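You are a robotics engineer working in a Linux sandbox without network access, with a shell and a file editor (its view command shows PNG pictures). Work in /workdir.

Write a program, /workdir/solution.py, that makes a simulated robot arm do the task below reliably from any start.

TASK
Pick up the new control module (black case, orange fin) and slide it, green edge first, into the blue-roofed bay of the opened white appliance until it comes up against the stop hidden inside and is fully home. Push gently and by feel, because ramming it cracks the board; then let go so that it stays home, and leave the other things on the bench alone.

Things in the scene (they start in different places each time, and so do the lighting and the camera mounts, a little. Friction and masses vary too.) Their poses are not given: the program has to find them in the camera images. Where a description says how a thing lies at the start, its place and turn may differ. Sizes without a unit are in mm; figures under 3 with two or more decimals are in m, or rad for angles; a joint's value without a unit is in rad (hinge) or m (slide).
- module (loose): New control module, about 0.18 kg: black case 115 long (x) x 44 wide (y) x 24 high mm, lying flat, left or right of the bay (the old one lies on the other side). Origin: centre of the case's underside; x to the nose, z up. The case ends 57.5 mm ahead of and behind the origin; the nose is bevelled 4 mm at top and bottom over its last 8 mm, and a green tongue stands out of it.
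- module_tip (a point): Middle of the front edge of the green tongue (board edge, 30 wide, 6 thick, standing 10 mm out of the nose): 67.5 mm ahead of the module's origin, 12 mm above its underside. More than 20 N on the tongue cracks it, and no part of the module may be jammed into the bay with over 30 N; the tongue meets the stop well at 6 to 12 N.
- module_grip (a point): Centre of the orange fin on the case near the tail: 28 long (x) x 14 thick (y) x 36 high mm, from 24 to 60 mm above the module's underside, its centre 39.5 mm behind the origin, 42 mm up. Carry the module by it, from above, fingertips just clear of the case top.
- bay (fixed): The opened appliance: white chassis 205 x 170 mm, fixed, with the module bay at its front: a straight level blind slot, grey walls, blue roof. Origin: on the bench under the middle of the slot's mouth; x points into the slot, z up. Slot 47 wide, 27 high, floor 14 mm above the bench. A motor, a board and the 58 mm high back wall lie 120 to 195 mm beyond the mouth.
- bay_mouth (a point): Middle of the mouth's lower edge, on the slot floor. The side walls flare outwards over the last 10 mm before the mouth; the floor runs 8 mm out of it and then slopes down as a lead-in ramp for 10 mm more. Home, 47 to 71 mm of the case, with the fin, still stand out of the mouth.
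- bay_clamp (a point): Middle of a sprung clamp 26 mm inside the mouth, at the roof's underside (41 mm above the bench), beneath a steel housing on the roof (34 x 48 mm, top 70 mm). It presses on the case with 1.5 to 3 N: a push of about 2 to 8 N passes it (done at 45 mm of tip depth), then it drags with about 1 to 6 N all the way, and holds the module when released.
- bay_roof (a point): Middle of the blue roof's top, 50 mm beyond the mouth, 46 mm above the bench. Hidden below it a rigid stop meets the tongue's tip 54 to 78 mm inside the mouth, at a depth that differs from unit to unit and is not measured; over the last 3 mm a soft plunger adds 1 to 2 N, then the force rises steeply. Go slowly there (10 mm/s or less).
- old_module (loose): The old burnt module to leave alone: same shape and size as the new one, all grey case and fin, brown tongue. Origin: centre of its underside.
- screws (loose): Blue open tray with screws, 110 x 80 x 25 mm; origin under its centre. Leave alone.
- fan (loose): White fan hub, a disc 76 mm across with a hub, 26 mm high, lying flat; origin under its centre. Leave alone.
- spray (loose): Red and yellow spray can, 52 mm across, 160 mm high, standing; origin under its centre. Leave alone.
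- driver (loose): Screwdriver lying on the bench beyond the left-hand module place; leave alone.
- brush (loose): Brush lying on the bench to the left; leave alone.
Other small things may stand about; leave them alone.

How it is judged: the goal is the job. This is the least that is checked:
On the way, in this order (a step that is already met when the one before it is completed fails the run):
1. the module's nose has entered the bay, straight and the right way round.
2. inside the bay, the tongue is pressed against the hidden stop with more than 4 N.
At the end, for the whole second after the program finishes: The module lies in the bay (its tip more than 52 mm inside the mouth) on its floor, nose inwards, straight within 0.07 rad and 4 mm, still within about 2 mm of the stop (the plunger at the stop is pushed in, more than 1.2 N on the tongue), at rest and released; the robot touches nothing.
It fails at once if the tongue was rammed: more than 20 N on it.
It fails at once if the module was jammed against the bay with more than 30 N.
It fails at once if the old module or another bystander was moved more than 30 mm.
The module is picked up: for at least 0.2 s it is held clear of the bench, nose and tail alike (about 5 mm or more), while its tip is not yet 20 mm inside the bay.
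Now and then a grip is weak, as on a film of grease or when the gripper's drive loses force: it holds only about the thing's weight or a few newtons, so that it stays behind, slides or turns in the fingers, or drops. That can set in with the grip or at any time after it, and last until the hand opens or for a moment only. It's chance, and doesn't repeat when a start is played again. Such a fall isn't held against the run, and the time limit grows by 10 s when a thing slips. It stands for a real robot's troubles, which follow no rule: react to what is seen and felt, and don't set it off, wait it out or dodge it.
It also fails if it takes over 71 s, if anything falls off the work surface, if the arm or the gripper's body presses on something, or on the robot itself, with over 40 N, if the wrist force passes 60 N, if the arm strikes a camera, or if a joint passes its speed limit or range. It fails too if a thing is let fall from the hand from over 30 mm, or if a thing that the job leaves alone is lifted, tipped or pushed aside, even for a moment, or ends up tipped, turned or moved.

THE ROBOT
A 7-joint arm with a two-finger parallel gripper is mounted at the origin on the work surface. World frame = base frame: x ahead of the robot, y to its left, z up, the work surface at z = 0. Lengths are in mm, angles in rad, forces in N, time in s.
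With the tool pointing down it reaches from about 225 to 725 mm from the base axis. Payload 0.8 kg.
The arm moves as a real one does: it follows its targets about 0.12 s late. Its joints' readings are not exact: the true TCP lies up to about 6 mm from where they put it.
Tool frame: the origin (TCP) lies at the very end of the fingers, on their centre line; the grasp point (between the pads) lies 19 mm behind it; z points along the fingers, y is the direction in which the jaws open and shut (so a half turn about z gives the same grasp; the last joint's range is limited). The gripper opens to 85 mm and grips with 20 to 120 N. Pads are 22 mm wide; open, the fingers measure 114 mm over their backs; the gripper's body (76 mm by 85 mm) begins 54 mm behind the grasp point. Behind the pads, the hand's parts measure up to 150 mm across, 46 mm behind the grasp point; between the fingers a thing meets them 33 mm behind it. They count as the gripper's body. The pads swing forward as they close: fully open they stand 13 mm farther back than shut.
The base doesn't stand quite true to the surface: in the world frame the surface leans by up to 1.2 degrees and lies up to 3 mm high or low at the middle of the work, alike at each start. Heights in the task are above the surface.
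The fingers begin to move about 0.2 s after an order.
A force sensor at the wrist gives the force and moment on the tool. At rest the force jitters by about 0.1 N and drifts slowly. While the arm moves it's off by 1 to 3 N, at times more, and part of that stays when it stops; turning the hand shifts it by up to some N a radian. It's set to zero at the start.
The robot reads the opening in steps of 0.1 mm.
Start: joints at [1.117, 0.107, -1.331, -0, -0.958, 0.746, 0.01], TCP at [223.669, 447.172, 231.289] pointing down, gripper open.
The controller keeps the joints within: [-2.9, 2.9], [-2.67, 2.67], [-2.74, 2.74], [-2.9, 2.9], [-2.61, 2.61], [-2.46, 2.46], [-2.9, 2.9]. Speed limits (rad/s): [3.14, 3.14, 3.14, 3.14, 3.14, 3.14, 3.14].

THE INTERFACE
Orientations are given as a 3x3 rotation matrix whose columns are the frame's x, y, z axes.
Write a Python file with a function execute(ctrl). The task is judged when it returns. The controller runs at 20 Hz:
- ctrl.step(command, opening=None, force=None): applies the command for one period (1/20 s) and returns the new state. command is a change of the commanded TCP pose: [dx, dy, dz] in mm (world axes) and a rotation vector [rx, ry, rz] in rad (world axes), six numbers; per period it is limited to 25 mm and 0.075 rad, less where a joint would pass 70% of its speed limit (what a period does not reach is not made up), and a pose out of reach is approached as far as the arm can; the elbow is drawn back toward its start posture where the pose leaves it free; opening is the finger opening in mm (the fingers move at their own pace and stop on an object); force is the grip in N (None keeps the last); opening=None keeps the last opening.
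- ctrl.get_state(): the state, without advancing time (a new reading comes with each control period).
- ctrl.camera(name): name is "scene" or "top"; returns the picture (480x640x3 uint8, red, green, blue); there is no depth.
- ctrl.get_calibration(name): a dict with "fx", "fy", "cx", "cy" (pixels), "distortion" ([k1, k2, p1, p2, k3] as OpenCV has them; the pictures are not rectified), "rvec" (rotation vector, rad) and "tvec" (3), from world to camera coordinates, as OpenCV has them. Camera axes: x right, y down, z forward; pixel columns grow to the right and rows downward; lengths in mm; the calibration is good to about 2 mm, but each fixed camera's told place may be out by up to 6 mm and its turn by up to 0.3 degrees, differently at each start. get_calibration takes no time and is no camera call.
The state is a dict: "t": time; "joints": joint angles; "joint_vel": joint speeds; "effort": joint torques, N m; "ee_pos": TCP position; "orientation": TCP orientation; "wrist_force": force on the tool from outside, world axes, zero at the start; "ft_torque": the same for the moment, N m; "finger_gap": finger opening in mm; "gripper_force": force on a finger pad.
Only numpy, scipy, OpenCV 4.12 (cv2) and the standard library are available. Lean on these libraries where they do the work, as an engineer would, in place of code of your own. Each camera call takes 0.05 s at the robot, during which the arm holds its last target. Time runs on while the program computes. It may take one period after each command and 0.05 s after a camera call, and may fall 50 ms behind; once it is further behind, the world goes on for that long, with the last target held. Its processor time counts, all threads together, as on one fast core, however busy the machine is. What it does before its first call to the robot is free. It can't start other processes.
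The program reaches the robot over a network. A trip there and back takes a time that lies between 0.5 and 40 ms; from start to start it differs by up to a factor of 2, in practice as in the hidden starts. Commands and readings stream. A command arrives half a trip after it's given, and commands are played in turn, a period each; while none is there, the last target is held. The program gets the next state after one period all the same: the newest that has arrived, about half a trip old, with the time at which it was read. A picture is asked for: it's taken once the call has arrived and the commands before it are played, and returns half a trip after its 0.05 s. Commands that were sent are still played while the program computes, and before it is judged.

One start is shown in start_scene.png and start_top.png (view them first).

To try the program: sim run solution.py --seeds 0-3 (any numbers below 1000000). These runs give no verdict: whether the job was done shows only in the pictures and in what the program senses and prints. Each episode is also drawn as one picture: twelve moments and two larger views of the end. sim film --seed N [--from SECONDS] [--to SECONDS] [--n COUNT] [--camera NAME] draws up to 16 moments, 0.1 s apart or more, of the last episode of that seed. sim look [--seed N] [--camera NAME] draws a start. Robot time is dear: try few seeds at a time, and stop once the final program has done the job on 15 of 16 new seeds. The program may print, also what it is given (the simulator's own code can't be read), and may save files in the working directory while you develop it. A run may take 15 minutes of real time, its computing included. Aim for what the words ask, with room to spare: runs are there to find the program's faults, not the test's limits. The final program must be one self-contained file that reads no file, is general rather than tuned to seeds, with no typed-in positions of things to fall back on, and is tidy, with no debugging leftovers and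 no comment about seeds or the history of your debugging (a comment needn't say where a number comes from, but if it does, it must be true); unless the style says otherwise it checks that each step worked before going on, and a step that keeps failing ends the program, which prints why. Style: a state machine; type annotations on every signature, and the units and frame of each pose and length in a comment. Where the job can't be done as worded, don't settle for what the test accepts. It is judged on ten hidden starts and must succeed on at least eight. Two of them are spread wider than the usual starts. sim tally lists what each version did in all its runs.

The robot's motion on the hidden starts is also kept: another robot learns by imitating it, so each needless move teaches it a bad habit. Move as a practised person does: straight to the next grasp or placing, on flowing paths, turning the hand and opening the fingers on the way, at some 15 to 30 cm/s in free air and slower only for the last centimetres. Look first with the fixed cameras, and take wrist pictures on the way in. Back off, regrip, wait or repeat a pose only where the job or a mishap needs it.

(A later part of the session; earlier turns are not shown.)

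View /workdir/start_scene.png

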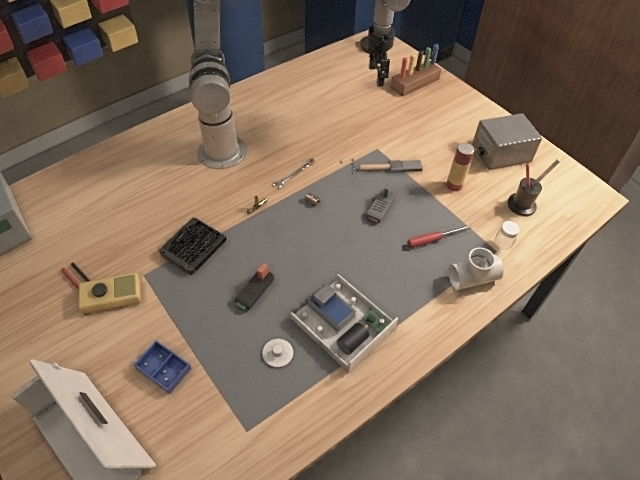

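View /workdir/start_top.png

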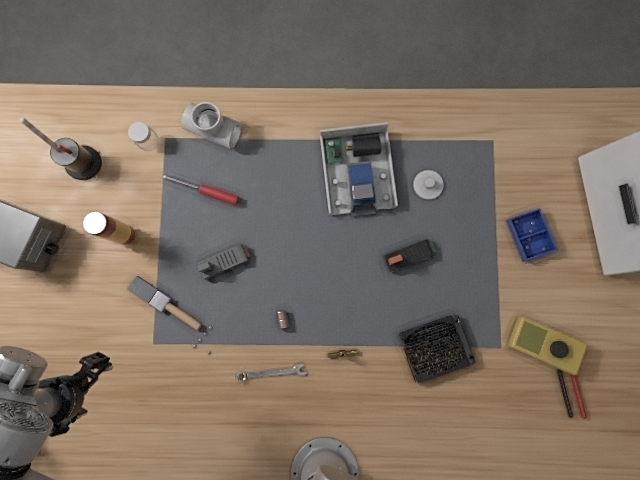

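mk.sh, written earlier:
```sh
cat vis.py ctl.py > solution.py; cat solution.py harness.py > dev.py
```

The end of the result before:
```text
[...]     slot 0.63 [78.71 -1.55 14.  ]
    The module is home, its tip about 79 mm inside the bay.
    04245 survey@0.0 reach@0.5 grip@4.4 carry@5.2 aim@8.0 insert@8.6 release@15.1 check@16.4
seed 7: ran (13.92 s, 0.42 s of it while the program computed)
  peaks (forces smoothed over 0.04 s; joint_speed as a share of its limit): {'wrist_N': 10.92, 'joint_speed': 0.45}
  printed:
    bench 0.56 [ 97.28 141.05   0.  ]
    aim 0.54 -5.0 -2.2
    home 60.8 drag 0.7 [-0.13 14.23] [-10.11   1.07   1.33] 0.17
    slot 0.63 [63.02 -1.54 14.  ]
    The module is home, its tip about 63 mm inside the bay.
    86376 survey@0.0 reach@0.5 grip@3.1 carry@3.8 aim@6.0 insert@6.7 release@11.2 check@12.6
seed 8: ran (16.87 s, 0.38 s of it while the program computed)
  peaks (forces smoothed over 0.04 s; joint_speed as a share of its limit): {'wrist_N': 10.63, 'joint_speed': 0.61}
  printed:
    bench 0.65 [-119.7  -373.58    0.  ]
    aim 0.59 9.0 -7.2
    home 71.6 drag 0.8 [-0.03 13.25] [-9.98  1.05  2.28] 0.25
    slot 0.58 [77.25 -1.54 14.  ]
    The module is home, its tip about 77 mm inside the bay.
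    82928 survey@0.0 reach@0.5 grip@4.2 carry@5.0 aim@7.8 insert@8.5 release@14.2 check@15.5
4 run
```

```bash
cd /workdir; python3 show.py 82928 grip 1; python3 show.py 82928 insert 4 0 13.3;python3 show.py 82928 all 1 13.3 15.1; python3 ta.py 04245 86376 82928
```

View /workdir/z1.png

```text
grip 4.29 tip -114.8 -370.0 0.5 cmd -114.9 -370.5 0.0 yp 121.4 -0.0 F -0.8 -1.5 -0.2 M 0.00 -0.004 0.03 g 46.1 0
grip 4.34 tip -114.5 -370.4 0.6 cmd -114.9 -370.5 0.0 yp 121.4 0.0 F -0.8 -1.5 -0.1 M 0.02 0.010 0.03 g 46.1 0
grip 4.39 tip -114.4 -370.5 0.6 cmd -114.9 -370.5 0.0 yp 121.4 0.1 F -0.7 -1.4 0.2 M 0.01 0.004 0.03 g 46.1 0
grip 4.44 tip -114.6 -370.4 0.4 cmd -114.9 -370.5 0.0 yp 121.4 0.0 F -0.8 -1.3 -0.1 M 0.01 -0.006 0.03 g 46.1 0
grip 4.49 tip -114.7 -370.4 0.4 cmd -114.9 -370.5 0.0 yp 121.4 0.0 F -0.9 -1.1 -0.4 M 0.02 -0.009 0.03 g 41.3 0
grip 4.54 tip -114.6 -370.6 0.5 cmd -114.9 -370.5 0.0 yp 121.4 0.1 F -0.7 -1.3 -0.1 M 0.02 0.002 0.03 g 34.4 0
grip 4.59 tip -114.6 -370.6 0.5 cmd -114.9 -370.5 0.0 yp 121.4 0.1 F -0.5 -1.3 0.2 M 0.02 0.004 0.02 g 28.2 0
grip 4.64 tip -114.6 -370.6 0.5 cmd -114.9 -370.5 0.0 yp 121.4 0.0 F -0.6 -1.2 0.1 M 0.02 -0.002 0.02 g 25.1 0
grip 4.69 tip -114.8 -370.5 0.3 cmd -114.9 -370.5 0.0 yp 121.4 0.0 F -0.7 -1.3 0.1 M 0.02 -0.007 0.03 g 22.6 0
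grip 4.74 tip -114.8 -370.5 0.2 cmd -114.9 -370.5 0.0 yp 121.4 0.0 F -0.6 -1.4 -0.1 M 0.02 -0.002 0.03 g 20.1 0
grip 4.79 tip -114.8 -370.5 0.1 cmd -114.9 -370.5 0.0 yp 121.4 0.0 F -0.5 -1.3 -0.0 M 0.02 -0.014 0.03 g 17.6 0
grip 4.84 tip -114.6 -370.6 0.1 cmd -114.9 -370.5 0.0 yp 121.4 0.0 F -0.6 -1.8 -0.2 M -0.01 0.013 0.03 g 15.0 0
grip 4.89 tip -114.8 -370.6 0.2 cmd -114.9 -370.5 0.0 yp 121.4 0.0 F -0.9 -1.8 -1.0 M -0.05 0.011 0.02 g 13.7 21
grip 4.94 tip -114.8 -370.8 0.2 cmd -114.9 -370.5 0.0 yp 121.4 0.0 F -0.8 -1.2 3.3 M 0.20 0.028 0.02 g 13.5 34
grip 4.99 tip -114.8 -370.8 0.3 cmd -114.9 -370.5 0.0 yp 121.4 0.0 F -0.6 -1.3 2.0 M 0.12 0.001 0.03 g 13.3 46
grip 5.04 tip -114.8 -370.8 0.2 cmd -114.9 -370.5 0.0 yp 121.4 0.0 F -0.8 -1.1 0.8 M 0.08 0.022 0.02 g 13.3 46
inse 8.51 tip -10.4 -0.3 14.7 cmd -9.0 0.0 14.7 yp 0.0 0.0 F -0.6 1.5 -2.2 M 0.01 0.102 -0.01 g 13.3 45
inse 8.71 tip -5.1 0.8 14.8 cmd -3.1 0.0 14.7 yp 0.0 -0.0 F -0.3 1.4 -2.2 M 0.01 0.109 -0.01 g 13.3 45
inse 8.91 tip 0.8 0.4 14.5 cmd 2.9 0.0 14.6 yp 0.0 0.0 F -0.1 1.5 -2.3 M -0.01 0.101 -0.02 g 13.3 45
inse 9.11 tip 6.9 0.1 14.3 cmd 8.9 0.0 14.5 yp 0.0 0.1 F -0.2 0.9 -1.9 M -0.00 0.092 -0.02 g 13.3 45
inse 9.31 tip 12.9 0.0 14.5 cmd 14.9 0.0 14.8 yp -0.0 0.0 F -0.4 1.5 -2.1 M -0.00 0.099 -0.02 g 13.3 45
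inse 9.51 tip 18.8 0.1 14.6 cmd 20.9 0.0 14.7 yp -0.0 0.0 F -0.8 2.0 -2.2 M -0.01 0.097 -0.02 g 13.3 45
inse 9.71 tip 24.7 0.1 14.6 cmd 26.8 0.0 14.7 yp -0.0 0.0 F -0.7 1.1 -1.7 M -0.01 0.109 -0.02 g 13.3 45
inse 9.91 tip 30.7 0.1 14.5 cmd 32.8 0.0 14.6 yp -0.0 0.0 F -0.5 1.3 -2.0 M 0.00 0.105 -0.01 g 13.3 45
inse 10.11 tip 34.9 -0.2 13.2 cmd 38.8 0.0 14.8 yp -0.0 0.3 F -1.7 1.7 -3.4 M 0.01 0.402 -0.01 g 13.3 45
inse 10.31 tip 40.9 -0.0 13.6 cmd 44.8 0.0 15.8 yp -0.0 0.1 F -1.0 1.5 -5.2 M -0.00 0.555 -0.02 g 13.3 45
inse 10.51 tip 46.3 -0.0 14.2 cmd 47.8 0.0 14.9 yp -0.0 0.0 F -1.1 1.3 -5.4 M 0.01 0.545 -0.01 g 13.3 45
inse 10.71 tip 48.5 0.0 14.5 cmd 49.6 0.0 14.8 yp -0.0 -0.0 F -1.2 1.2 -5.3 M -0.01 0.555 -0.02 g 13.3 45
inse 10.91 tip 50.6 -0.0 14.6 cmd 51.4 -0.0 14.7 yp 0.0 -0.1 F -1.2 1.1 -5.7 M 0.00 0.550 -0.01 g 13.3 45
inse 11.11 tip 52.5 -0.0 14.5 cmd 53.2 0.0 14.5 yp -0.0 -0.1 F -1.2 1.5 -5.8 M -0.00 0.539 -0.02 g 13.3 45
inse 11.31 tip 54.4 -0.0 14.4 cmd 55.0 0.0 14.4 yp -0.0 -0.1 F -1.3 1.6 -5.3 M -0.00 0.520 -0.02 g 13.3 45
inse 11.51 tip 56.3 -0.0 14.2 cmd 56.8 0.0 14.1 yp 0.0 -0.1 F -1.2 1.3 -5.4 M 0.01 0.509 -0.02 g 13.3 45
inse 11.71 tip 58.2 0.0 14.0 cmd 58.6 0.0 13.9 yp 0.0 -0.1 F -1.2 1.2 -5.2 M 0.00 0.484 -0.02 g 13.3 45
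inse 11.91 tip 59.9 -0.0 13.9 cmd 60.4 0.0 13.8 yp 0.0 -0.1 F -1.2 1.0 -5.1 M 0.00 0.472 -0.01 g 13.3 45
inse 12.11 tip 61.7 -0.0 13.8 cmd 62.2 0.0 13.7 yp 0.0 -0.1 F -1.2 1.4 -5.1 M 0.00 0.453 -0.00 g 13.3 45
inse 12.31 tip 63.5 -0.0 13.8 cmd 64.0 0.0 13.7 yp -0.0 -0.1 F -1.0 1.4 -4.6 M -0.00 0.455 -0.02 g 13.3 45
inse 12.51 tip 65.4 0.0 13.8 cmd 65.8 0.0 13.6 yp 0.0 -0.1 F -1.3 1.2 -4.1 M 0.01 0.460 -0.01 g 13.3 45
inse 12.71 tip 67.1 0.0 13.8 cmd 67.6 0.0 13.7 yp 0.0 -0.1 F -1.3 1.2 -3.9 M 0.02 0.471 -0.00 g 13.3 45
inse 12.91 tip 68.6 0.1 13.7 cmd 69.4 0.0 13.6 yp 0.0 -0.1 F -1.9 1.7 -2.9 M 0.05 0.560 -0.01 g 13.3 45
inse 13.11 tip 69.4 0.0 13.7 cmd 71.3 -0.0 14.3 yp 0.0 -0.0 F -3.1 1.5 -2.2 M 0.04 0.762 -0.01 g 13.3 45
inse 13.31 tip 71.0 0.0 13.8 cmd 73.1 0.0 14.7 yp 0.0 -0.1 F -3.3 1.7 -2.3 M 0.07 0.887 0.00 g 13.3 45
inse 13.36 tip 71.4 -0.0 13.8 cmd 73.6 0.0 14.7 yp 0.0 -0.1 F -3.5 1.3 -2.4 M 0.08 0.931 0.01 g 13.3 45
inse 13.41 tip 71.6 0.0 13.8 cmd 74.0 0.0 14.7 yp 0.0 -0.1 F -4.6 1.3 -1.4 M 0.09 1.056 0.01 g 13.3 46
inse 13.46 tip 71.6 -0.0 13.7 cmd 74.5 0.0 14.8 yp 0.0 -0.0 F -5.4 1.4 -0.8 M 0.09 1.195 -0.00 g 13.3 46
inse 13.51 tip 71.6 0.0 13.6 cmd 75.0 0.0 15.1 yp 0.0 0.0 F -6.1 1.3 -0.3 M 0.12 1.344 -0.00 g 13.3 46
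inse 13.56 tip 71.6 -0.0 13.6 cmd 75.4 0.0 15.5 yp -0.0 0.0 F -6.4 1.3 -0.5 M 0.10 1.392 0.01 g 13.3 46
inse 13.61 tip 71.6 -0.0 13.6 cmd 75.9 0.0 15.9 yp 0.0 0.1 F -6.5 1.6 -0.8 M 0.15 1.424 -0.01 g 13.3 46
inse 13.66 tip 71.6 -0.0 13.6 cmd 76.4 0.0 16.1 yp 0.0 0.1 F -6.8 1.8 -1.0 M 0.17 1.461 -0.01 g 13.3 46
inse 13.71 tip 71.6 -0.0 13.6 cmd 76.9 0.0 16.3 yp 0.0 0.1 F -6.9 1.8 -1.6 M 0.19 1.493 -0.00 g 13.3 46
inse 13.76 tip 71.6 -0.0 13.6 cmd 77.4 0.0 16.4 yp 0.0 0.1 F -7.4 1.9 -1.1 M 0.18 1.570 -0.01 g 13.3 46
inse 13.81 tip 71.6 -0.0 13.5 cmd 77.8 0.0 16.6 yp 0.0 0.1 F -7.7 2.1 -0.9 M 0.17 1.657 -0.02 g 13.3 46
inse 13.86 tip 71.6 -0.0 13.5 cmd 78.3 0.0 16.7 yp 0.0 0.1 F -8.3 2.0 -0.5 M 0.17 1.744 -0.02 g 13.3 46
inse 13.91 tip 71.6 -0.0 13.4 cmd 78.8 0.0 16.9 yp -0.0 0.2 F -8.5 2.1 -0.5 M 0.17 1.804 -0.02 g 13.3 46
inse 13.96 tip 71.6 -0.0 13.4 cmd 79.2 0.0 17.1 yp -0.0 0.2 F -8.9 2.2 -0.3 M 0.22 1.869 -0.02 g 13.3 46
inse 14.01 tip 71.6 -0.0 13.4 cmd 79.7 0.0 17.3 yp -0.0 0.2 F -9.2 2.2 -0.4 M 0.21 1.902 -0.03 g 13.3 46
inse 14.06 tip 71.6 -0.0 13.3 cmd 80.2 0.1 17.5 yp -0.0 0.3 F -9.6 2.4 -0.0 M 0.22 1.992 -0.04 g 13.3 46
inse 14.11 tip 71.6 -0.0 13.3 cmd 80.6 0.1 17.7 yp -0.0 0.3 F -10.0 2.4 -0.0 M 0.23 2.050 -0.03 g 13.3 46
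inse 14.16 tip 71.6 -0.0 13.3 cmd 81.1 0.1 17.9 yp -0.0 0.3 F -10.4 2.2 0.1 M 0.23 2.113 -0.03 g 13.3 46
rele 14.21 tip 71.6 -0.0 13.2 cmd 81.6 0.2 18.1 yp -0.0 0.4 F -10.6 2.2 0.5 M 0.24 2.165 -0.04 g 13.3 46
rele 14.26 tip 71.6 -0.1 13.1 cmd 81.5 0.2 18.0 yp -0.0 0.4 F -10.9 2.3 0.4 M 0.24 2.212 -0.04 g 13.3 46
rele 14.31 tip 71.6 -0.0 13.1 cmd 81.0 0.2 17.7 yp -0.0 0.4 F -10.9 2.2 0.5 M 0.25 2.204 -0.03 g 13.3 46
rele 14.36 tip 71.6 -0.1 13.1 cmd 79.8 0.1 17.0 yp -0.0 0.4 F -10.7 2.4 0.7 M 0.25 2.173 -0.04 g 13.3 46
rele 14.41 tip 71.6 -0.1 13.0 cmd 78.2 0.1 16.0 yp -0.0 0.5 F -10.3 2.3 1.0 M 0.27 2.097 -0.04 g 13.3 46
rele 14.46 tip 71.5 -0.1 13.0 cmd 76.4 0.0 14.9 yp -0.0 0.5 F -9.9 2.4 1.4 M 0.30 1.994 -0.04 g 13.3 46
rele 14.51 tip 71.5 -0.1 12.9 cmd 74.9 0.0 14.0 yp -0.0 0.5 F -9.3 2.6 1.6 M 0.34 1.823 -0.04 g 13.3 46
rele 14.56 tip 71.5 -0.1 12.8 cmd 74.0 -0.0 13.5 yp -0.0 0.6 F -8.7 2.8 1.7 M 0.38 1.671 -0.04 g 13.3 46
rele 14.61 tip 71.4 -0.1 12.8 cmd 73.7 -0.0 13.3 yp -0.0 0.6 F -8.1 2.9 1.4 M 0.38 1.588 -0.04 g 13.3 46
rele 14.66 tip 71.4 -0.1 12.7 cmd 73.6 -0.0 13.2 yp -0.0 0.6 F -8.0 2.9 1.5 M 0.39 1.536 -0.04 g 13.3 46
rele 14.71 tip 71.4 -0.1 12.7 cmd 73.6 -0.0 13.2 yp -0.0 0.6 F -7.8 2.8 1.3 M 0.39 1.512 -0.04 g 13.3 46
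rele 14.76 tip 76.7 -0.1 14.4 cmd 73.6 -0.0 13.2 yp 0.0 -0.1 F 1.5 0.6 -2.4 M -0.09 -0.106 -0.01 g 18.0 0
rele 14.81 tip 82.0 -0.0 17.8 cmd 73.6 -0.0 13.2 yp -0.0 -0.8 F 2.4 0.8 -0.4 M -0.08 -0.194 -0.01 g 25.4 0
rele 14.86 tip 81.2 0.4 18.6 cmd 73.6 -0.0 13.2 yp -0.0 -0.7 F -1.1 1.3 0.5 M -0.03 0.076 -0.02 g 32.8 0
rele 14.91 tip 80.7 0.7 17.3 cmd 73.6 -0.0 13.4 yp -0.0 -0.6 F 0.2 2.1 -0.9 M 0.07 -0.051 -0.02 g 40.4 0
rele 14.96 tip 77.9 -0.6 15.9 cmd 73.6 -0.0 14.3 yp -0.1 -0.2 F -1.3 1.2 -0.5 M -0.03 0.095 -0.01 g 45.7 0
rele 15.01 tip 77.4 -0.7 16.4 cmd 73.6 -0.0 16.6 yp -0.0 -0.1 F -0.5 1.2 0.1 M -0.01 0.010 -0.02 g 45.9 0
rele 15.06 tip 76.5 -0.3 17.3 cmd 73.7 -0.0 20.9 yp -0.0 -0.0 F 0.0 1.8 -0.7 M 0.03 -0.031 -0.01 g 45.9 0
04245 0.3852668240666389 [-2.38 -2.85] slot 0.63 [78.71 -1.55 14.  ]
86376 0.5363862908445298 [-6.63 -1.52] slot 0.63 [63.02 -1.54 14.  ]
82928 0.515631664544344 [12.88 -7.29] slot 0.58 [77.25 -1.54 14.  ]
```

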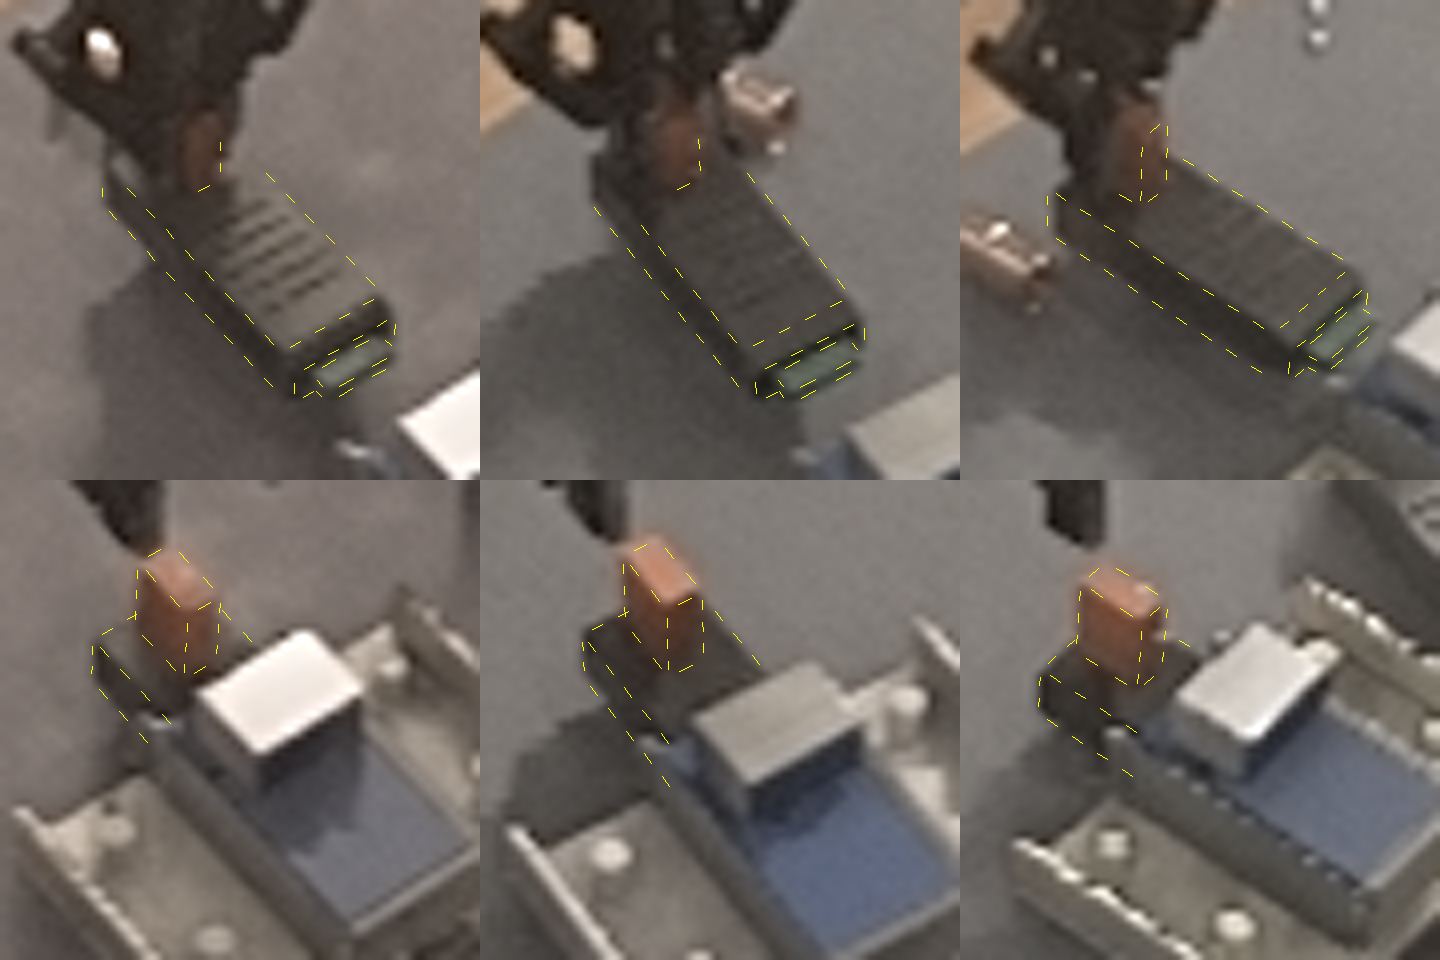

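```bash
cd /workdir; python3 - <<'E'
s=open("ctl.py").read()
def cut(s,a,b,new):
    i=s.index(a);j=s.index(b,i);return s[:i]+new+s[j:]
def rep(a,b):
    global s
    assert a in s,a
    s=s.replace(a,b)
s=cut(s,"    def catch_up(","def wrist_turn",'''    def catch_up(self, within: float) -> None:
        """In free air, let the lagging arm come to `within` mm of its target.

        If it stays well short, the controller has cut some commands, and they are made up for.
        """
        for _ in range(10):
            short = relative(self.target, self.hand)
            if np.linalg.norm(short[:3, 3]) < within and abs(yaw_of(short)) < 0.02:
                return
            self.step(self.target)
        if np.linalg.norm(short[:3, 3]) > 3 or abs(yaw_of(short)) > 0.02:
            goal, self.target = self.target, self.hand
            self.follow(timed(curve(self.target, goal)) + [goal] * 3, stop=self.guard(8.0))


''')
s=cut(s,"    first, last = (np.r_[np.arctan2","def timed(",'''    first, last = (np.r_[wrist_turn(end), Rotation.from_matrix(end[:3, :3]).as_euler("ZYX")[1:]]
                   for end in (start, goal))
    angles = first + np.interp(share, turning, (0, 1))[:, None] * (last - first)
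    angles[:, 0] += np.arctan2(way[:, 1], way[:, 0])
    return np.hstack([way, angles])


''')
rep("[-30.0, 0.0, 20.0]","[-27.0, 0.0, 28.0]");rep("[-9.0, 0.0, 14.7]","[-6.0, 0.0, 14.7]");rep("LOOK[0] - 5 -","LOOK[0] - 8 -")
rep("(15, 15, 0, 0, 0, 0), [(HAND, hand), (BAY, self.bay)])","(20, 16, 0, 0, 0, 0), [(HAND, hand), (BAY, self.bay)])");rep("if score < 0.35:","if score < 0.22:")
rep('''        self.arm.follow(self.route(goal, 0 * UP, drop * UP, HAND_OUTLINE, 0.1), OPENING, self.arm.guard(15.0))
        self.arm.catch_up(2.5)
''','''        if self.arm.follow(self.route(goal, 0 * UP, drop * UP, HAND_OUTLINE, 0.1), OPENING, self.arm.guard(15.0)):
            self.arm.catch_up(2.5)
''')
rep('''                self.stop_felt = True
                return State.RELEASE''','''                self.stop_depth = depth
                return State.EASE''')
rep("    RELEASE = auto()","    EASE = auto()\n    RELEASE = auto()")
rep("        self.stop_felt = False\n        self.mishaps","        self.stop_depth: float | None = None  # depth of the tip (bay frame, mm) at which the stop was felt\n        self.mishaps")
s=cut(s,"    def release(","        above = pose",'''    def ease(self) -> State:
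        """Ease the push, so that the arm won't spring forward when it lets go, but keep the module on the stop."""
        arm = self.arm
        seated, strained = arm.hand, relative(arm.hand, arm.target)
        lead = np.r_[strained[:3, 3], Rotation.from_matrix(strained[:3, :3]).as_rotvec()]  # hand frame, mm and rad
        for _ in range(round(1.0 / PERIOD)):
            excess = -self.contact()[0][0] - HOLD_FORCE
            if excess < 1.5:
                break
            lead += 0.3 * (np.array([-1.3 * excess, 0, 0, 0, 0, 0]) - lead)
            arm.step(seated @ nudge(lead))
        if self.tip_for(arm.hand)[0, 3] < self.stop_depth - 1:
            self.stop_depth = None
            return self.mishap("the module came off the stop", State.INSERT)
        return State.RELEASE

    def release(self) -> State:
        """Hold the hand where it is, open the fingers and rise clear of the fin."""
        arm = self.arm
        if arm.follow([arm.hand] * 20, OPENING, lambda: arm.gap > 22):
            raise Failure("the fingers don't open")
''')
rep("State.CHECK if self.stop_felt else State.FIND_AGAIN","State.FIND_AGAIN if self.stop_depth is None else State.CHECK")
rep('''has stayed deep in the slot."""''','''has stayed in the slot, about as deep as the stop was felt."""''')
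rep("self.seen_tip()[0] > SEEN_HOME:","self.seen_tip()[0] > max(SEEN_HOME, self.stop_depth - 7):")
rep("self.stop_felt = False","self.stop_depth = None")
open("ctl.py","w").write(s)
E
sh mk.sh; cat > tp.py <<'E'
import time
from solution import *
np.set_printoptions(precision=1,suppress=True,linewidth=200)
r=np.random.default_rng(0);O=[]
class A: pass
def rows(p):return np.array([np.r_[h[:3,3],yaw_of(h)] for h in p])
while len(O)<400:
    j=Job.__new__(Job);j.arm=A();j.arm.target=START;j.held=np.linalg.inv(GRASP)
    j.bay=pose((r.uniform(490,660),r.uniform(-130,130),0),r.uniform(-.4,.4));j.can=pose((r.uniform(470,580),r.uniform(430,510),0))
    m=pose((r.uniform(420,620),r.choice([-1,1])*r.uniform(190,370),0),r.uniform(-np.pi,np.pi));g=m@GRASP
    c0=j.clearance(rows([g]),LOAD_OUTLINE)[0]
    if c0.min()<8:continue
    g=g@pose(yaw=-beyond(wrist_turn(g),-2.8,2.8));t=time.process_time()
    p=j.route(g,0*UP,110*UP,HAND_OUTLINE,.1);j.arm.target=g;t1=time.process_time()
    q=j.route(j.hand_for(pose(LOOK)),55*UP,25*UP-25*j.bay[:3,0],LOAD_OUTLINE,.17);t2=time.process_time()
    P,Q=rows(p),rows(q);low=P[P[:,2]<66][0];hi=Q[Q[:,2]>29+27][0]
    O.append([j.clearance(P,HAND_OUTLINE).min(),j.clearance(Q,LOAD_OUTLINE).min(),c0.min(),len(p)/20,len(q)/20,(t1-t)*1e3,(t2-t1)*1e3,np.linalg.norm(low[:2]-g[:2,3]),abs(np.degrees(wrap(low[3]-yaw_of(g)))),np.linalg.norm(hi[:2]-g[:2,3]),Q[:,2].max()-29,np.hypot(Q[:,0],Q[:,1]).min(),np.linalg.norm(np.diff(Q[:,:2],axis=0),axis=1).sum()-np.linalg.norm(Q[0,:2]-Q[-1,:2])])
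O=np.array(O);print("clrP clrQ c0 tP tQ ms ms offAtFinTop yawAtFinTop offAtLift h rmin extra");print(np.percentile(O,[0,2,50,90,98,100],axis=0));print(O[np.argsort(O[:,:2].min(1))[:8],:3])
E
python3 tp.py; sim run dev.py --seeds 8-11 | grep -v drawn; python3 show.py 82928 ease,release 1 | head -28
```

```text
clrP clrQ c0 tP tQ ms ms offAtFinTop yawAtFinTop offAtLift h rmin extra
[[  8.2   6.7   9.5   1.8   1.1   2.3   2.1   0.5   0.    1.8  51.5 331.2   4.3]
 [ 14.   11.4  14.    1.9   1.4   2.4   2.2   0.6   0.    3.5  52.2 345.1   5.8]
 [ 75.1  17.   93.2   3.4   2.4   3.2   3.2   1.6   0.1  10.4  52.7 437.2  13. ]
 [128.7  17.  204.9   4.    3.1   3.6  25.8   2.8   0.2  13.   52.7 503.3  34.6]
 [159.8  17.  282.5   4.2   3.5  32.2  59.4   3.3   0.3  14.3  52.7 515.4  53.7]
 [218.3  17.  350.3   4.5   3.6  68.2  74.2   3.7   1.2  15.5  52.7 542.2  77.2]]
[[77.7  6.7 77.7]
 [ 8.2 10.6 23.6]
 [14.7  8.4  9.5]
 [11.2  8.4 11.2]
 [ 9.5 13.9 13.9]
 [10.1 10.8 10.8]
 [32.  10.3 11.5]
 [14.  10.8 14. ]]
seed 8: stopped at 19.89 s: the program stopped with an error, or used up its computing time (19.89 s, 0.59 s of it while the program computed)
  peaks (forces smoothed over 0.04 s; joint_speed as a share of its limit): {'wrist_N': 11.44, 'joint_speed': 0.59}
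  printed:
    Traceback (most recent call last):
      File "/workdir/dev.py", line 810, in execute
        try: j.run()
             ~~~~~^^
      File "/workdir/dev.py", line 509, in run
        state = getattr(self, state.name.lower())()
      File "/workdir/dev.py", line 808, in w
        lg.name=n;T.append("%s@%.1f"%(n,ctrl.get_state()["t"]));return f()
                                                                       ~^^
      File "/workdir/dev.py", line 723, in ease
        excess = -self.contact()[0][0] - HOLD_FORCE
                                         ^^^^^^^^^^
    NameError: name 'HOLD_FORCE' is not defined
    bench 0.65 [-119.7  -373.58    0.  ]
    aim 0.52 12.9 -7.3
    9.2 s: the fingers slid along the fin.
    bench 0.57 [  6.74 -16.72   0.  ]
    slot 0.63 [ 9.88 -4.79 16.67]
    home 83.3 drag 4.3 [ 0.14 19.77] [-12.25   1.25   3.31] 0.04
    82928 survey@0.0 reach@0.5 grip@4.3 carry@5.1 aim@7.9 insert@8.6 release@9.2 find_again@10.2 reach@10.5 grip@11.5 insert@13.0 ease@19.9
seed 9: stopped at 15.17 s: the program stopped with an error, or used up its computing time (15.17 s, 0.4 s of it while the program computed)
  peaks (forces smoothed over 0.04 s; joint_speed as a share of its limit): {'wrist_N': 10.19, 'joint_speed': 0.36}
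  printed:
    Traceback (most recent call last):
      File "/workdir/dev.py", line 810, in execute
        try: j.run()
             ~~~~~^^
      File "/workdir/dev.py", line 509, in run
        state = getattr(self, state.name.lower())()
      File "/workdir/dev.py", line 808, in w
        lg.name=n;T.append("%s@%.1f"%(n,ctrl.get_state()["t"]));return f()
                                                                       ~^^
      File "/workdir/dev.py", line 723, in ease
        excess = -self.contact()[0][0] - HOLD_FORCE
                                         ^^^^^^^^^^
    NameError: name 'HOLD_FORCE' is not defined
    bench 0.70 [-134.78 -385.84    0.  ]
    aim 0.60 6.2 0.9
    home 71.4 drag 0.5 [ 0.1  12.64] [-9.99  0.06  2.66] 0.32
    31644 survey@0.0 reach@0.5 grip@4.7 carry@5.5 aim@8.9 insert@9.5 ease@15.2
seed 10: stopped at 12.90 s: the program stopped with an error, or used up its computing time (12.9 s, 0.38 s of it while the program computed)
  peaks (forces smoothed over 0.04 s; joint_speed as a share of its limit): {'wrist_N': 9.99, 'joint_speed': 0.58}
  printed:
    Traceback (most recent call last):
      File "/workdir/dev.py", line 810, in execute
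        try: j.run()
             ~~~~~^^
      File "/workdir/dev.py", line 509, in run
        state = getattr(self, state.name.lower())()
      File "/workdir/dev.py", line 808, in w
        lg.name=n;T.append("%s@%.1f"%(n,ctrl.get_state()["t"]));return f()
                                                                       ~^^
      File "/workdir/dev.py", line 723, in ease
        excess = -self.contact()[0][0] - HOLD_FORCE
                                         ^^^^^^^^^^
    NameError: name 'HOLD_FORCE' is not defined
    bench 0.49 [-215.84  220.39    0.  ]
    aim 0.48 4.6 -0.9
    home 67.0 drag 0.8 [ 0.05 13.5 ] [-10.03   0.     2.13] 0.26
    08523 survey@0.0 reach@0.5 grip@3.9 carry@4.6 aim@7.1 insert@7.8 ease@12.9
seed 11: stopped at 10.87 s: the program stopped with an error, or used up its computing time (10.87 s, 0.38 s of it while the program computed)
  peaks (forces smoothed over 0.04 s; joint_speed as a share of its limit): {'wrist_N': 10.24, 'joint_speed': 0.35}
  printed:
    Traceback (most recent call last):
      File "/workdir/dev.py", line 810, in execute
        try: j.run()
             ~~~~~^^
      File "/workdir/dev.py", line 509, in run
        state = getattr(self, state.name.lower())()
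      File "/workdir/dev.py", line 808, in w
        lg.name=n;T.append("%s@%.1f"%(n,ctrl.get_state()["t"]));return f()
                                                                       ~^^
      File "/workdir/dev.py", line 723, in ease
        excess = -self.contact()[0][0] - HOLD_FORCE
                                         ^^^^^^^^^^
    NameError: name 'HOLD_FORCE' is not defined
    bench 0.61 [ -6.94 349.8    0.  ]
    aim 0.61 4.9 -6.4
    home 58.2 drag 0.6 [-0.32 14.24] [-9.93  0.21  0.48] 0.26
    45661 survey@0.0 reach@0.5 grip@3.0 carry@3.7 aim@6.0 insert@6.6 ease@10.9
4 run
rele 9.25 tip 9.3 0.4 15.1 cmd 11.4 0.0 15.3 yp 0.0 -0.0 F -2.3 2.0 -0.5 M 0.02 0.254 0.00 g 13.6 25
rele 9.30 tip 10.7 0.3 15.4 cmd 7.9 0.2 14.7 yp -0.0 -0.1 F -0.2 1.7 -0.5 M 0.03 0.085 0.00 g 13.6 25
rele 9.35 tip 10.2 0.3 15.4 cmd 7.9 0.2 14.7 yp -0.0 -0.1 F -1.0 1.5 -1.3 M -0.01 0.123 -0.02 g 13.6 25
rele 9.40 tip 10.2 0.4 15.6 cmd 7.9 0.2 14.7 yp -0.0 -0.1 F -0.7 1.4 -1.1 M 0.02 0.111 -0.01 g 13.6 25
rele 9.45 tip 10.7 0.3 15.9 cmd 7.9 0.2 14.7 yp -0.0 -0.2 F -0.6 1.4 -0.4 M -0.02 0.004 -0.02 g 18.4 0
rele 9.50 tip 10.7 0.4 16.2 cmd 7.9 0.2 14.7 yp -0.0 -0.2 F -0.7 1.8 0.0 M -0.00 0.009 -0.01 g 25.7 0
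rele 9.55 tip 10.5 0.4 16.1 cmd 7.9 0.2 14.7 yp -0.0 -0.2 F -0.7 2.0 -0.3 M 0.00 0.013 -0.02 g 33.2 0
rele 9.60 tip 9.9 0.1 15.7 cmd 7.9 0.2 14.9 yp -0.0 -0.2 F -0.0 1.6 -0.1 M -0.01 0.008 -0.02 g 40.6 0
rele 9.65 tip 9.3 0.0 15.5 cmd 7.9 0.2 15.8 yp -0.0 -0.1 F -0.7 1.4 -0.3 M -0.00 0.027 -0.01 g 45.7 0
rele 9.70 tip 8.8 -0.1 15.9 cmd 7.9 0.2 18.1 yp -0.0 -0.1 F -0.4 1.3 -0.4 M -0.00 -0.003 -0.01 g 45.9 0
rele 9.75 tip 7.6 -0.5 16.9 cmd 7.9 0.2 22.3 yp -0.1 0.1 F 0.5 1.2 -0.6 M -0.01 -0.017 -0.02 g 45.9 0
rele 9.80 tip 5.3 -1.0 18.8 cmd 7.9 0.2 28.8 yp -0.1 0.4 F -0.5 1.0 -0.9 M -0.01 0.042 -0.02 g 45.9 0
rele 9.85 tip 4.6 -1.1 24.1 cmd 7.9 0.2 37.6 yp -0.0 0.5 F -0.6 1.3 -1.7 M -0.01 0.045 -0.02 g 45.9 0
rele 9.90 tip 5.4 -0.8 32.9 cmd 7.9 0.2 48.4 yp -0.0 0.4 F -0.0 0.8 -1.1 M -0.00 0.016 -0.02 g 45.9 0
rele 9.95 tip 6.9 -0.3 44.3 cmd 7.9 0.2 60.3 yp -0.0 0.2 F 0.3 1.6 -0.1 M -0.01 -0.003 -0.02 g 45.9 0
rele 10.00 tip 8.1 0.0 56.7 cmd 8.0 0.2 71.5 yp -0.0 -0.0 F -0.3 0.9 -0.6 M -0.01 0.012 -0.02 g 45.9 0
rele 10.05 tip 9.3 0.4 69.0 cmd 8.0 0.2 80.3 yp -0.0 -0.2 F 0.3 1.7 0.2 M -0.00 0.016 -0.01 g 45.9 0
rele 10.10 tip 10.4 0.7 79.4 cmd 8.0 0.2 85.8 yp -0.0 -0.4 F -0.2 1.5 0.8 M -0.00 0.000 -0.02 g 45.9 0
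rele 10.15 tip 10.9 0.8 86.5 cmd 8.0 0.2 88.3 yp -0.0 -0.5 F 0.0 1.4 1.2 M -0.01 -0.007 -0.02 g 45.9 0
rele 10.20 tip 10.4 0.7 89.6 cmd 8.0 0.2 89.0 yp -0.0 -0.4 F 0.1 1.4 1.1 M -0.01 0.003 -0.02 g 45.9 0
```

```bash
cd /workdir; cp data/r82928.pkl keep/slipmouth.pkl; sed -i 's/^JAM_FORCE = /HOLD_FORCE = 3.5  # N of push that is kept up until the fingers open\nJAM_FORCE = /' ctl.py; sh mk.sh; python3 show.py 82928 all 1 8.7 9.22; python3 show.py 82928 all 2 11.5 16;python3 show.py 82928 all 5 16 20; python3 - <<'E'
import pickle
from solution import *
from tv import draw
d=pickle.load(open("data/r82928.pkl","rb"));i=d["I"][-1];c=Camera(d["cal"]["scene"]);c.pose=i["campose"];c.show(i["im"]);j=Job.__new__(Job);j.bay=i["bay"];j.find_in_slot([c])
cv2.imwrite("z1.png",draw(c,MODULE,j.module,40,800,[(BAY,j.bay)]))
E
```

View /workdir/z1.png

```text
inse 8.70 tip -6.6 -0.1 14.4 cmd -4.5 -0.0 14.7 yp 0.0 0.1 F -0.5 1.4 -2.1 M 0.01 0.144 -0.02 g 13.3 45
inse 8.75 tip -5.0 0.1 14.5 cmd -3.0 -0.0 14.7 yp -0.0 0.0 F -0.8 1.7 -2.1 M -0.03 0.130 -0.02 g 13.3 45
inse 8.80 tip -3.0 0.8 14.8 cmd -1.5 0.0 14.7 yp 0.0 -0.1 F -0.2 1.9 -2.0 M 0.02 0.085 -0.01 g 13.3 45
inse 8.85 tip -1.3 1.0 15.1 cmd -0.0 -0.0 14.8 yp 0.0 -0.1 F -0.2 1.6 -2.4 M 0.00 0.092 -0.02 g 13.3 45
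inse 8.90 tip -0.0 0.8 15.1 cmd 1.5 -0.0 14.7 yp 0.0 -0.1 F -0.1 1.7 -2.5 M -0.02 0.100 -0.02 g 13.3 45
inse 8.95 tip 1.2 0.7 14.9 cmd 3.0 -0.0 14.6 yp 0.0 -0.0 F 0.0 1.2 -2.1 M 0.01 0.117 -0.02 g 13.3 45
inse 9.00 tip 3.0 0.6 15.0 cmd 4.5 0.0 14.6 yp 0.0 -0.1 F 0.2 1.0 -0.6 M 0.02 0.235 -0.02 g 13.3 43
inse 9.05 tip 3.2 0.5 14.7 cmd 5.9 -0.0 14.5 yp 0.1 0.1 F -2.0 1.0 -0.1 M 0.02 0.284 0.02 g 13.3 43
inse 9.10 tip 4.4 0.3 14.3 cmd 7.2 0.0 14.4 yp 0.1 0.2 F -2.1 1.0 -0.1 M 0.03 0.291 0.02 g 13.6 27
inse 9.15 tip 6.3 0.1 14.3 cmd 8.7 -0.0 15.0 yp 0.0 0.1 F -1.4 1.1 -0.6 M 0.02 0.213 0.01 g 13.6 25
inse 9.20 tip 7.9 0.2 14.7 cmd 10.1 -0.0 15.3 yp -0.0 0.0 F -1.9 1.1 -0.6 M -0.01 0.220 -0.00 g 13.6 25
grip 11.54 tip 22.9 -4.9 19.3 cmd 22.6 -5.3 18.5 yp -2.3 -8.1 F -0.4 1.0 -0.5 M -0.01 0.113 -0.01 g 45.9 0
grip 11.64 tip 23.3 -4.8 19.4 cmd 22.6 -5.3 18.5 yp -2.3 -8.1 F -0.3 1.0 -0.4 M -0.02 0.112 -0.00 g 45.9 0
grip 11.74 tip 23.0 -4.9 19.1 cmd 22.6 -5.3 18.5 yp -2.3 -8.1 F -0.4 1.1 -0.3 M -0.00 0.119 -0.01 g 41.3 0
grip 11.84 tip 22.9 -5.0 19.0 cmd 22.6 -5.3 18.5 yp -2.3 -8.1 F -0.4 1.1 -0.2 M -0.01 0.121 -0.01 g 27.5 0
grip 11.94 tip 22.9 -4.9 18.9 cmd 22.6 -5.3 18.5 yp -2.3 -8.1 F -0.4 1.1 -0.3 M -0.02 0.119 -0.01 g 21.2 0
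grip 12.04 tip 22.9 -4.9 18.8 cmd 22.6 -5.3 18.5 yp -2.3 -8.1 F -0.4 1.1 -0.4 M -0.01 0.118 -0.01 g 16.2 0
grip 12.14 tip 10.0 -4.4 16.9 cmd 9.9 -4.8 16.7 yp -2.3 -8.1 F -1.4 1.4 1.3 M 0.06 0.197 0.01 g 13.8 21
grip 12.24 tip 10.0 -4.4 16.8 cmd 9.9 -4.8 16.6 yp -2.3 -8.0 F -1.3 1.9 2.5 M 0.17 0.185 0.01 g 13.8 21
grip 12.34 tip 9.5 -5.2 15.8 cmd 10.0 -4.8 16.4 yp -2.1 -7.6 F -0.8 1.4 1.8 M 0.09 0.122 0.02 g 13.7 20
grip 12.44 tip 8.0 -5.7 13.8 cmd 10.1 -4.8 16.0 yp -1.8 -6.2 F -1.2 1.4 -1.5 M 0.03 0.191 -0.00 g 13.8 13
grip 12.54 tip 9.2 -5.7 14.1 cmd 10.2 -4.8 15.6 yp -1.4 -4.8 F -0.5 2.0 -1.2 M 0.06 0.145 -0.01 g 13.8 10
grip 12.64 tip 9.9 -5.5 14.0 cmd 10.1 -4.8 15.2 yp -1.0 -3.2 F -0.9 1.8 -0.8 M 0.08 0.097 0.00 g 13.8 9
grip 12.74 tip 10.0 -5.6 13.4 cmd 10.0 -4.8 14.9 yp -0.5 -1.7 F -0.3 1.6 -1.5 M 0.10 0.086 0.02 g 13.3 26
grip 12.84 tip 9.8 -5.6 13.0 cmd 9.9 -4.8 14.7 yp -0.2 -0.5 F -0.4 1.6 -1.8 M 0.10 0.064 0.02 g 13.3 26
grip 12.94 tip 9.5 -5.6 13.1 cmd 9.9 -4.8 14.7 yp -0.1 -0.0 F -0.1 1.9 -2.5 M 0.05 0.072 -0.00 g 13.1 34
grip 13.04 tip 9.3 -5.4 13.6 cmd 9.9 -4.8 14.7 yp -0.0 0.1 F -0.2 1.3 -2.6 M -0.00 0.064 -0.01 g 12.8 48
inse 13.14 tip 9.5 -5.2 13.9 cmd 11.4 -4.8 14.7 yp -0.0 0.1 F -0.4 1.4 -2.6 M -0.00 0.075 -0.02 g 12.8 48
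inse 13.24 tip 11.1 -4.8 14.2 cmd 14.3 -4.8 14.8 yp 0.0 0.1 F -0.7 1.6 -2.5 M 0.12 0.164 0.03 g 12.8 48
inse 13.34 tip 13.2 -4.1 14.0 cmd 17.2 -4.8 15.0 yp 0.1 0.2 F -1.8 2.8 -1.2 M 0.31 0.400 0.08 g 12.8 48
inse 13.44 tip 13.5 -4.1 13.6 cmd 19.9 -4.6 15.4 yp 0.1 0.5 F -5.6 3.0 2.1 M 0.38 0.939 0.09 g 12.8 48
inse 13.54 tip 14.9 -3.5 14.0 cmd 22.1 -4.4 17.0 yp 0.1 0.5 F -6.6 3.1 2.7 M 0.47 1.132 0.11 g 12.8 48
inse 13.64 tip 16.2 -3.0 14.8 cmd 23.5 -4.2 18.2 yp 0.1 0.3 F -6.6 4.2 2.6 M 0.55 1.139 0.12 g 12.8 48
inse 13.74 tip 16.8 -2.8 15.3 cmd 24.7 -3.7 18.5 yp 0.1 0.2 F -7.5 4.2 1.9 M 0.59 1.244 0.15 g 12.8 48
inse 13.84 tip 23.9 -1.8 17.6 cmd 25.7 -3.3 19.0 yp 0.1 -0.7 F 0.2 3.9 -2.0 M 0.51 0.088 0.13 g 12.8 48
inse 13.94 tip 27.2 -1.7 19.5 cmd 27.2 -2.8 17.0 yp 0.0 -0.9 F -1.3 3.7 -1.5 M 0.44 0.237 0.12 g 12.8 48
inse 14.04 tip 28.9 -1.7 16.8 cmd 30.1 -2.4 16.0 yp 0.0 -0.4 F -1.1 4.0 -0.6 M 0.48 0.161 0.13 g 12.8 48
inse 14.14 tip 30.9 -1.6 16.4 cmd 33.0 -2.0 15.8 yp 0.0 -0.1 F -3.1 2.9 1.6 M 0.43 0.304 0.12 g 12.8 48
inse 14.24 tip 34.7 -1.4 16.9 cmd 36.2 -1.7 16.8 yp -0.0 -0.3 F -2.0 2.9 1.2 M 0.34 0.251 0.08 g 12.8 48
inse 14.34 tip 36.9 -1.3 16.8 cmd 39.1 -1.5 16.5 yp -0.0 -0.2 F -2.4 2.7 2.8 M 0.35 0.313 0.08 g 12.8 48
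inse 14.44 tip 40.3 -1.3 17.2 cmd 42.0 -1.3 16.8 yp -0.0 -0.3 F -2.3 2.8 2.8 M 0.33 0.295 0.07 g 12.8 48
inse 14.54 tip 42.6 -1.3 17.2 cmd 44.1 -1.1 17.0 yp -0.0 -0.3 F -3.0 3.2 4.5 M 0.34 0.470 0.07 g 12.8 48
inse 14.64 tip 42.7 -1.2 17.0 cmd 45.5 -0.9 17.5 yp -0.0 -0.0 F -5.0 2.7 5.9 M 0.34 0.732 0.07 g 12.8 49
inse 14.74 tip 43.0 -1.2 17.1 cmd 46.8 -0.7 18.6 yp -0.0 0.0 F -5.3 2.3 5.3 M 0.33 0.861 0.06 g 12.8 49
inse 14.84 tip 43.5 -1.2 17.4 cmd 48.1 -0.6 19.4 yp -0.0 0.0 F -5.5 2.8 3.7 M 0.34 0.904 0.07 g 12.8 48
inse 14.94 tip 44.4 -1.2 17.6 cmd 49.1 -0.4 19.8 yp -0.0 -0.0 F -5.1 2.6 3.3 M 0.33 0.911 0.06 g 12.8 48
inse 15.04 tip 45.1 -1.2 17.6 cmd 50.0 -0.3 20.0 yp -0.0 0.0 F -5.4 2.4 3.4 M 0.30 0.957 0.05 g 12.8 48
inse 15.14 tip 45.7 -1.1 17.7 cmd 50.9 -0.1 20.2 yp -0.0 0.0 F -5.4 2.2 3.5 M 0.28 0.985 0.05 g 12.8 48
inse 15.24 tip 46.4 -1.1 17.7 cmd 51.8 -0.0 20.4 yp -0.0 0.1 F -5.5 2.1 3.5 M 0.24 1.014 0.04 g 12.8 48
inse 15.34 tip 47.0 -1.1 17.8 cmd 52.7 0.1 20.7 yp -0.0 0.1 F -5.7 2.4 3.2 M 0.25 1.019 0.04 g 12.8 48
inse 15.44 tip 47.8 -1.1 17.9 cmd 53.7 0.2 21.0 yp -0.1 0.1 F -5.4 2.2 2.8 M 0.25 1.037 0.04 g 12.8 48
inse 15.54 tip 48.8 -1.1 18.0 cmd 54.5 0.2 21.1 yp -0.1 0.1 F -5.2 2.2 2.5 M 0.21 1.009 0.04 g 12.8 48
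inse 15.64 tip 50.6 -1.0 18.4 cmd 55.4 0.3 21.1 yp -0.1 0.0 F -4.7 1.8 1.7 M 0.14 0.954 0.01 g 12.8 48
inse 15.74 tip 54.2 -0.8 19.3 cmd 56.3 0.3 21.1 yp -0.1 -0.3 F -2.2 1.4 -1.7 M 0.08 0.659 -0.00 g 12.8 48
inse 15.84 tip 56.1 -0.8 19.4 cmd 57.1 0.3 20.1 yp -0.0 -0.4 F -2.5 1.3 -1.5 M 0.08 0.642 0.00 g 12.8 48
inse 15.94 tip 57.3 -0.7 19.3 cmd 58.0 0.3 19.8 yp -0.0 -0.2 F -2.3 1.6 -1.1 M 0.10 0.664 0.01 g 12.8 48
inse 16.04 tip 58.3 -0.7 19.4 cmd 58.9 0.3 19.7 yp -0.0 -0.2 F -2.7 1.1 -1.5 M 0.04 0.641 -0.00 g 12.8 48
inse 16.29 tip 60.4 -0.3 19.5 cmd 61.1 0.3 19.7 yp -0.0 -0.2 F -2.6 0.8 -2.0 M -0.06 0.618 -0.03 g 12.8 48
inse 16.54 tip 62.6 0.2 19.6 cmd 63.4 0.3 19.8 yp -0.0 -0.2 F -2.4 1.1 -1.9 M -0.05 0.647 -0.03 g 12.8 48
inse 16.79 tip 64.9 0.5 19.7 cmd 65.6 0.3 19.7 yp 0.0 -0.2 F -2.9 1.4 -1.2 M -0.00 0.680 -0.01 g 12.8 48
inse 17.04 tip 67.1 0.5 19.9 cmd 67.9 0.3 19.9 yp 0.0 -0.2 F -2.9 1.4 -0.8 M 0.01 0.711 -0.01 g 12.8 48
inse 17.29 tip 69.3 0.6 20.0 cmd 70.1 0.3 20.0 yp 0.0 -0.2 F -3.1 1.3 -0.0 M 0.03 0.791 -0.01 g 12.8 48
inse 17.54 tip 71.2 0.5 20.2 cmd 72.4 0.3 20.3 yp -0.0 -0.2 F -4.1 1.4 1.1 M 0.03 0.957 -0.02 g 12.8 48
inse 17.79 tip 73.2 0.6 20.5 cmd 74.7 0.3 21.0 yp -0.0 -0.3 F -4.5 1.2 1.1 M -0.00 1.090 -0.01 g 12.8 48
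inse 18.04 tip 75.7 0.6 20.7 cmd 77.0 0.3 21.2 yp 0.0 -0.3 F -4.4 1.8 0.9 M 0.08 1.188 -0.01 g 12.8 48
inse 18.29 tip 78.2 0.4 20.9 cmd 79.2 0.3 21.4 yp 0.0 -0.3 F -4.1 1.7 0.4 M 0.10 1.206 -0.00 g 12.8 48
inse 18.54 tip 80.5 0.3 20.8 cmd 81.5 0.3 21.1 yp 0.0 -0.2 F -4.7 1.6 0.7 M 0.15 1.277 -0.01 g 12.8 48
inse 18.79 tip 82.1 0.2 20.8 cmd 83.7 0.3 21.5 yp 0.0 -0.1 F -5.5 1.6 -0.0 M 0.11 1.390 0.00 g 12.8 48
inse 19.04 tip 83.4 0.2 20.6 cmd 86.0 0.4 21.9 yp 0.0 0.0 F -6.5 1.6 0.5 M 0.14 1.551 0.00 g 12.8 48
inse 19.29 tip 83.3 0.2 20.3 cmd 88.4 0.4 22.9 yp 0.0 0.2 F -8.3 1.8 0.9 M 0.16 1.833 0.01 g 12.8 48
inse 19.54 tip 83.3 0.2 20.0 cmd 90.7 0.4 23.8 yp 0.0 0.3 F -9.7 1.8 1.2 M 0.15 2.104 0.00 g 12.8 48
inse 19.79 tip 83.3 0.1 19.8 cmd 93.1 0.5 24.9 yp 0.0 0.5 F -11.6 2.1 1.1 M 0.21 2.389 0.01 g 12.8 48
slot 0.63 [ 9.88 -4.79 16.67]
```

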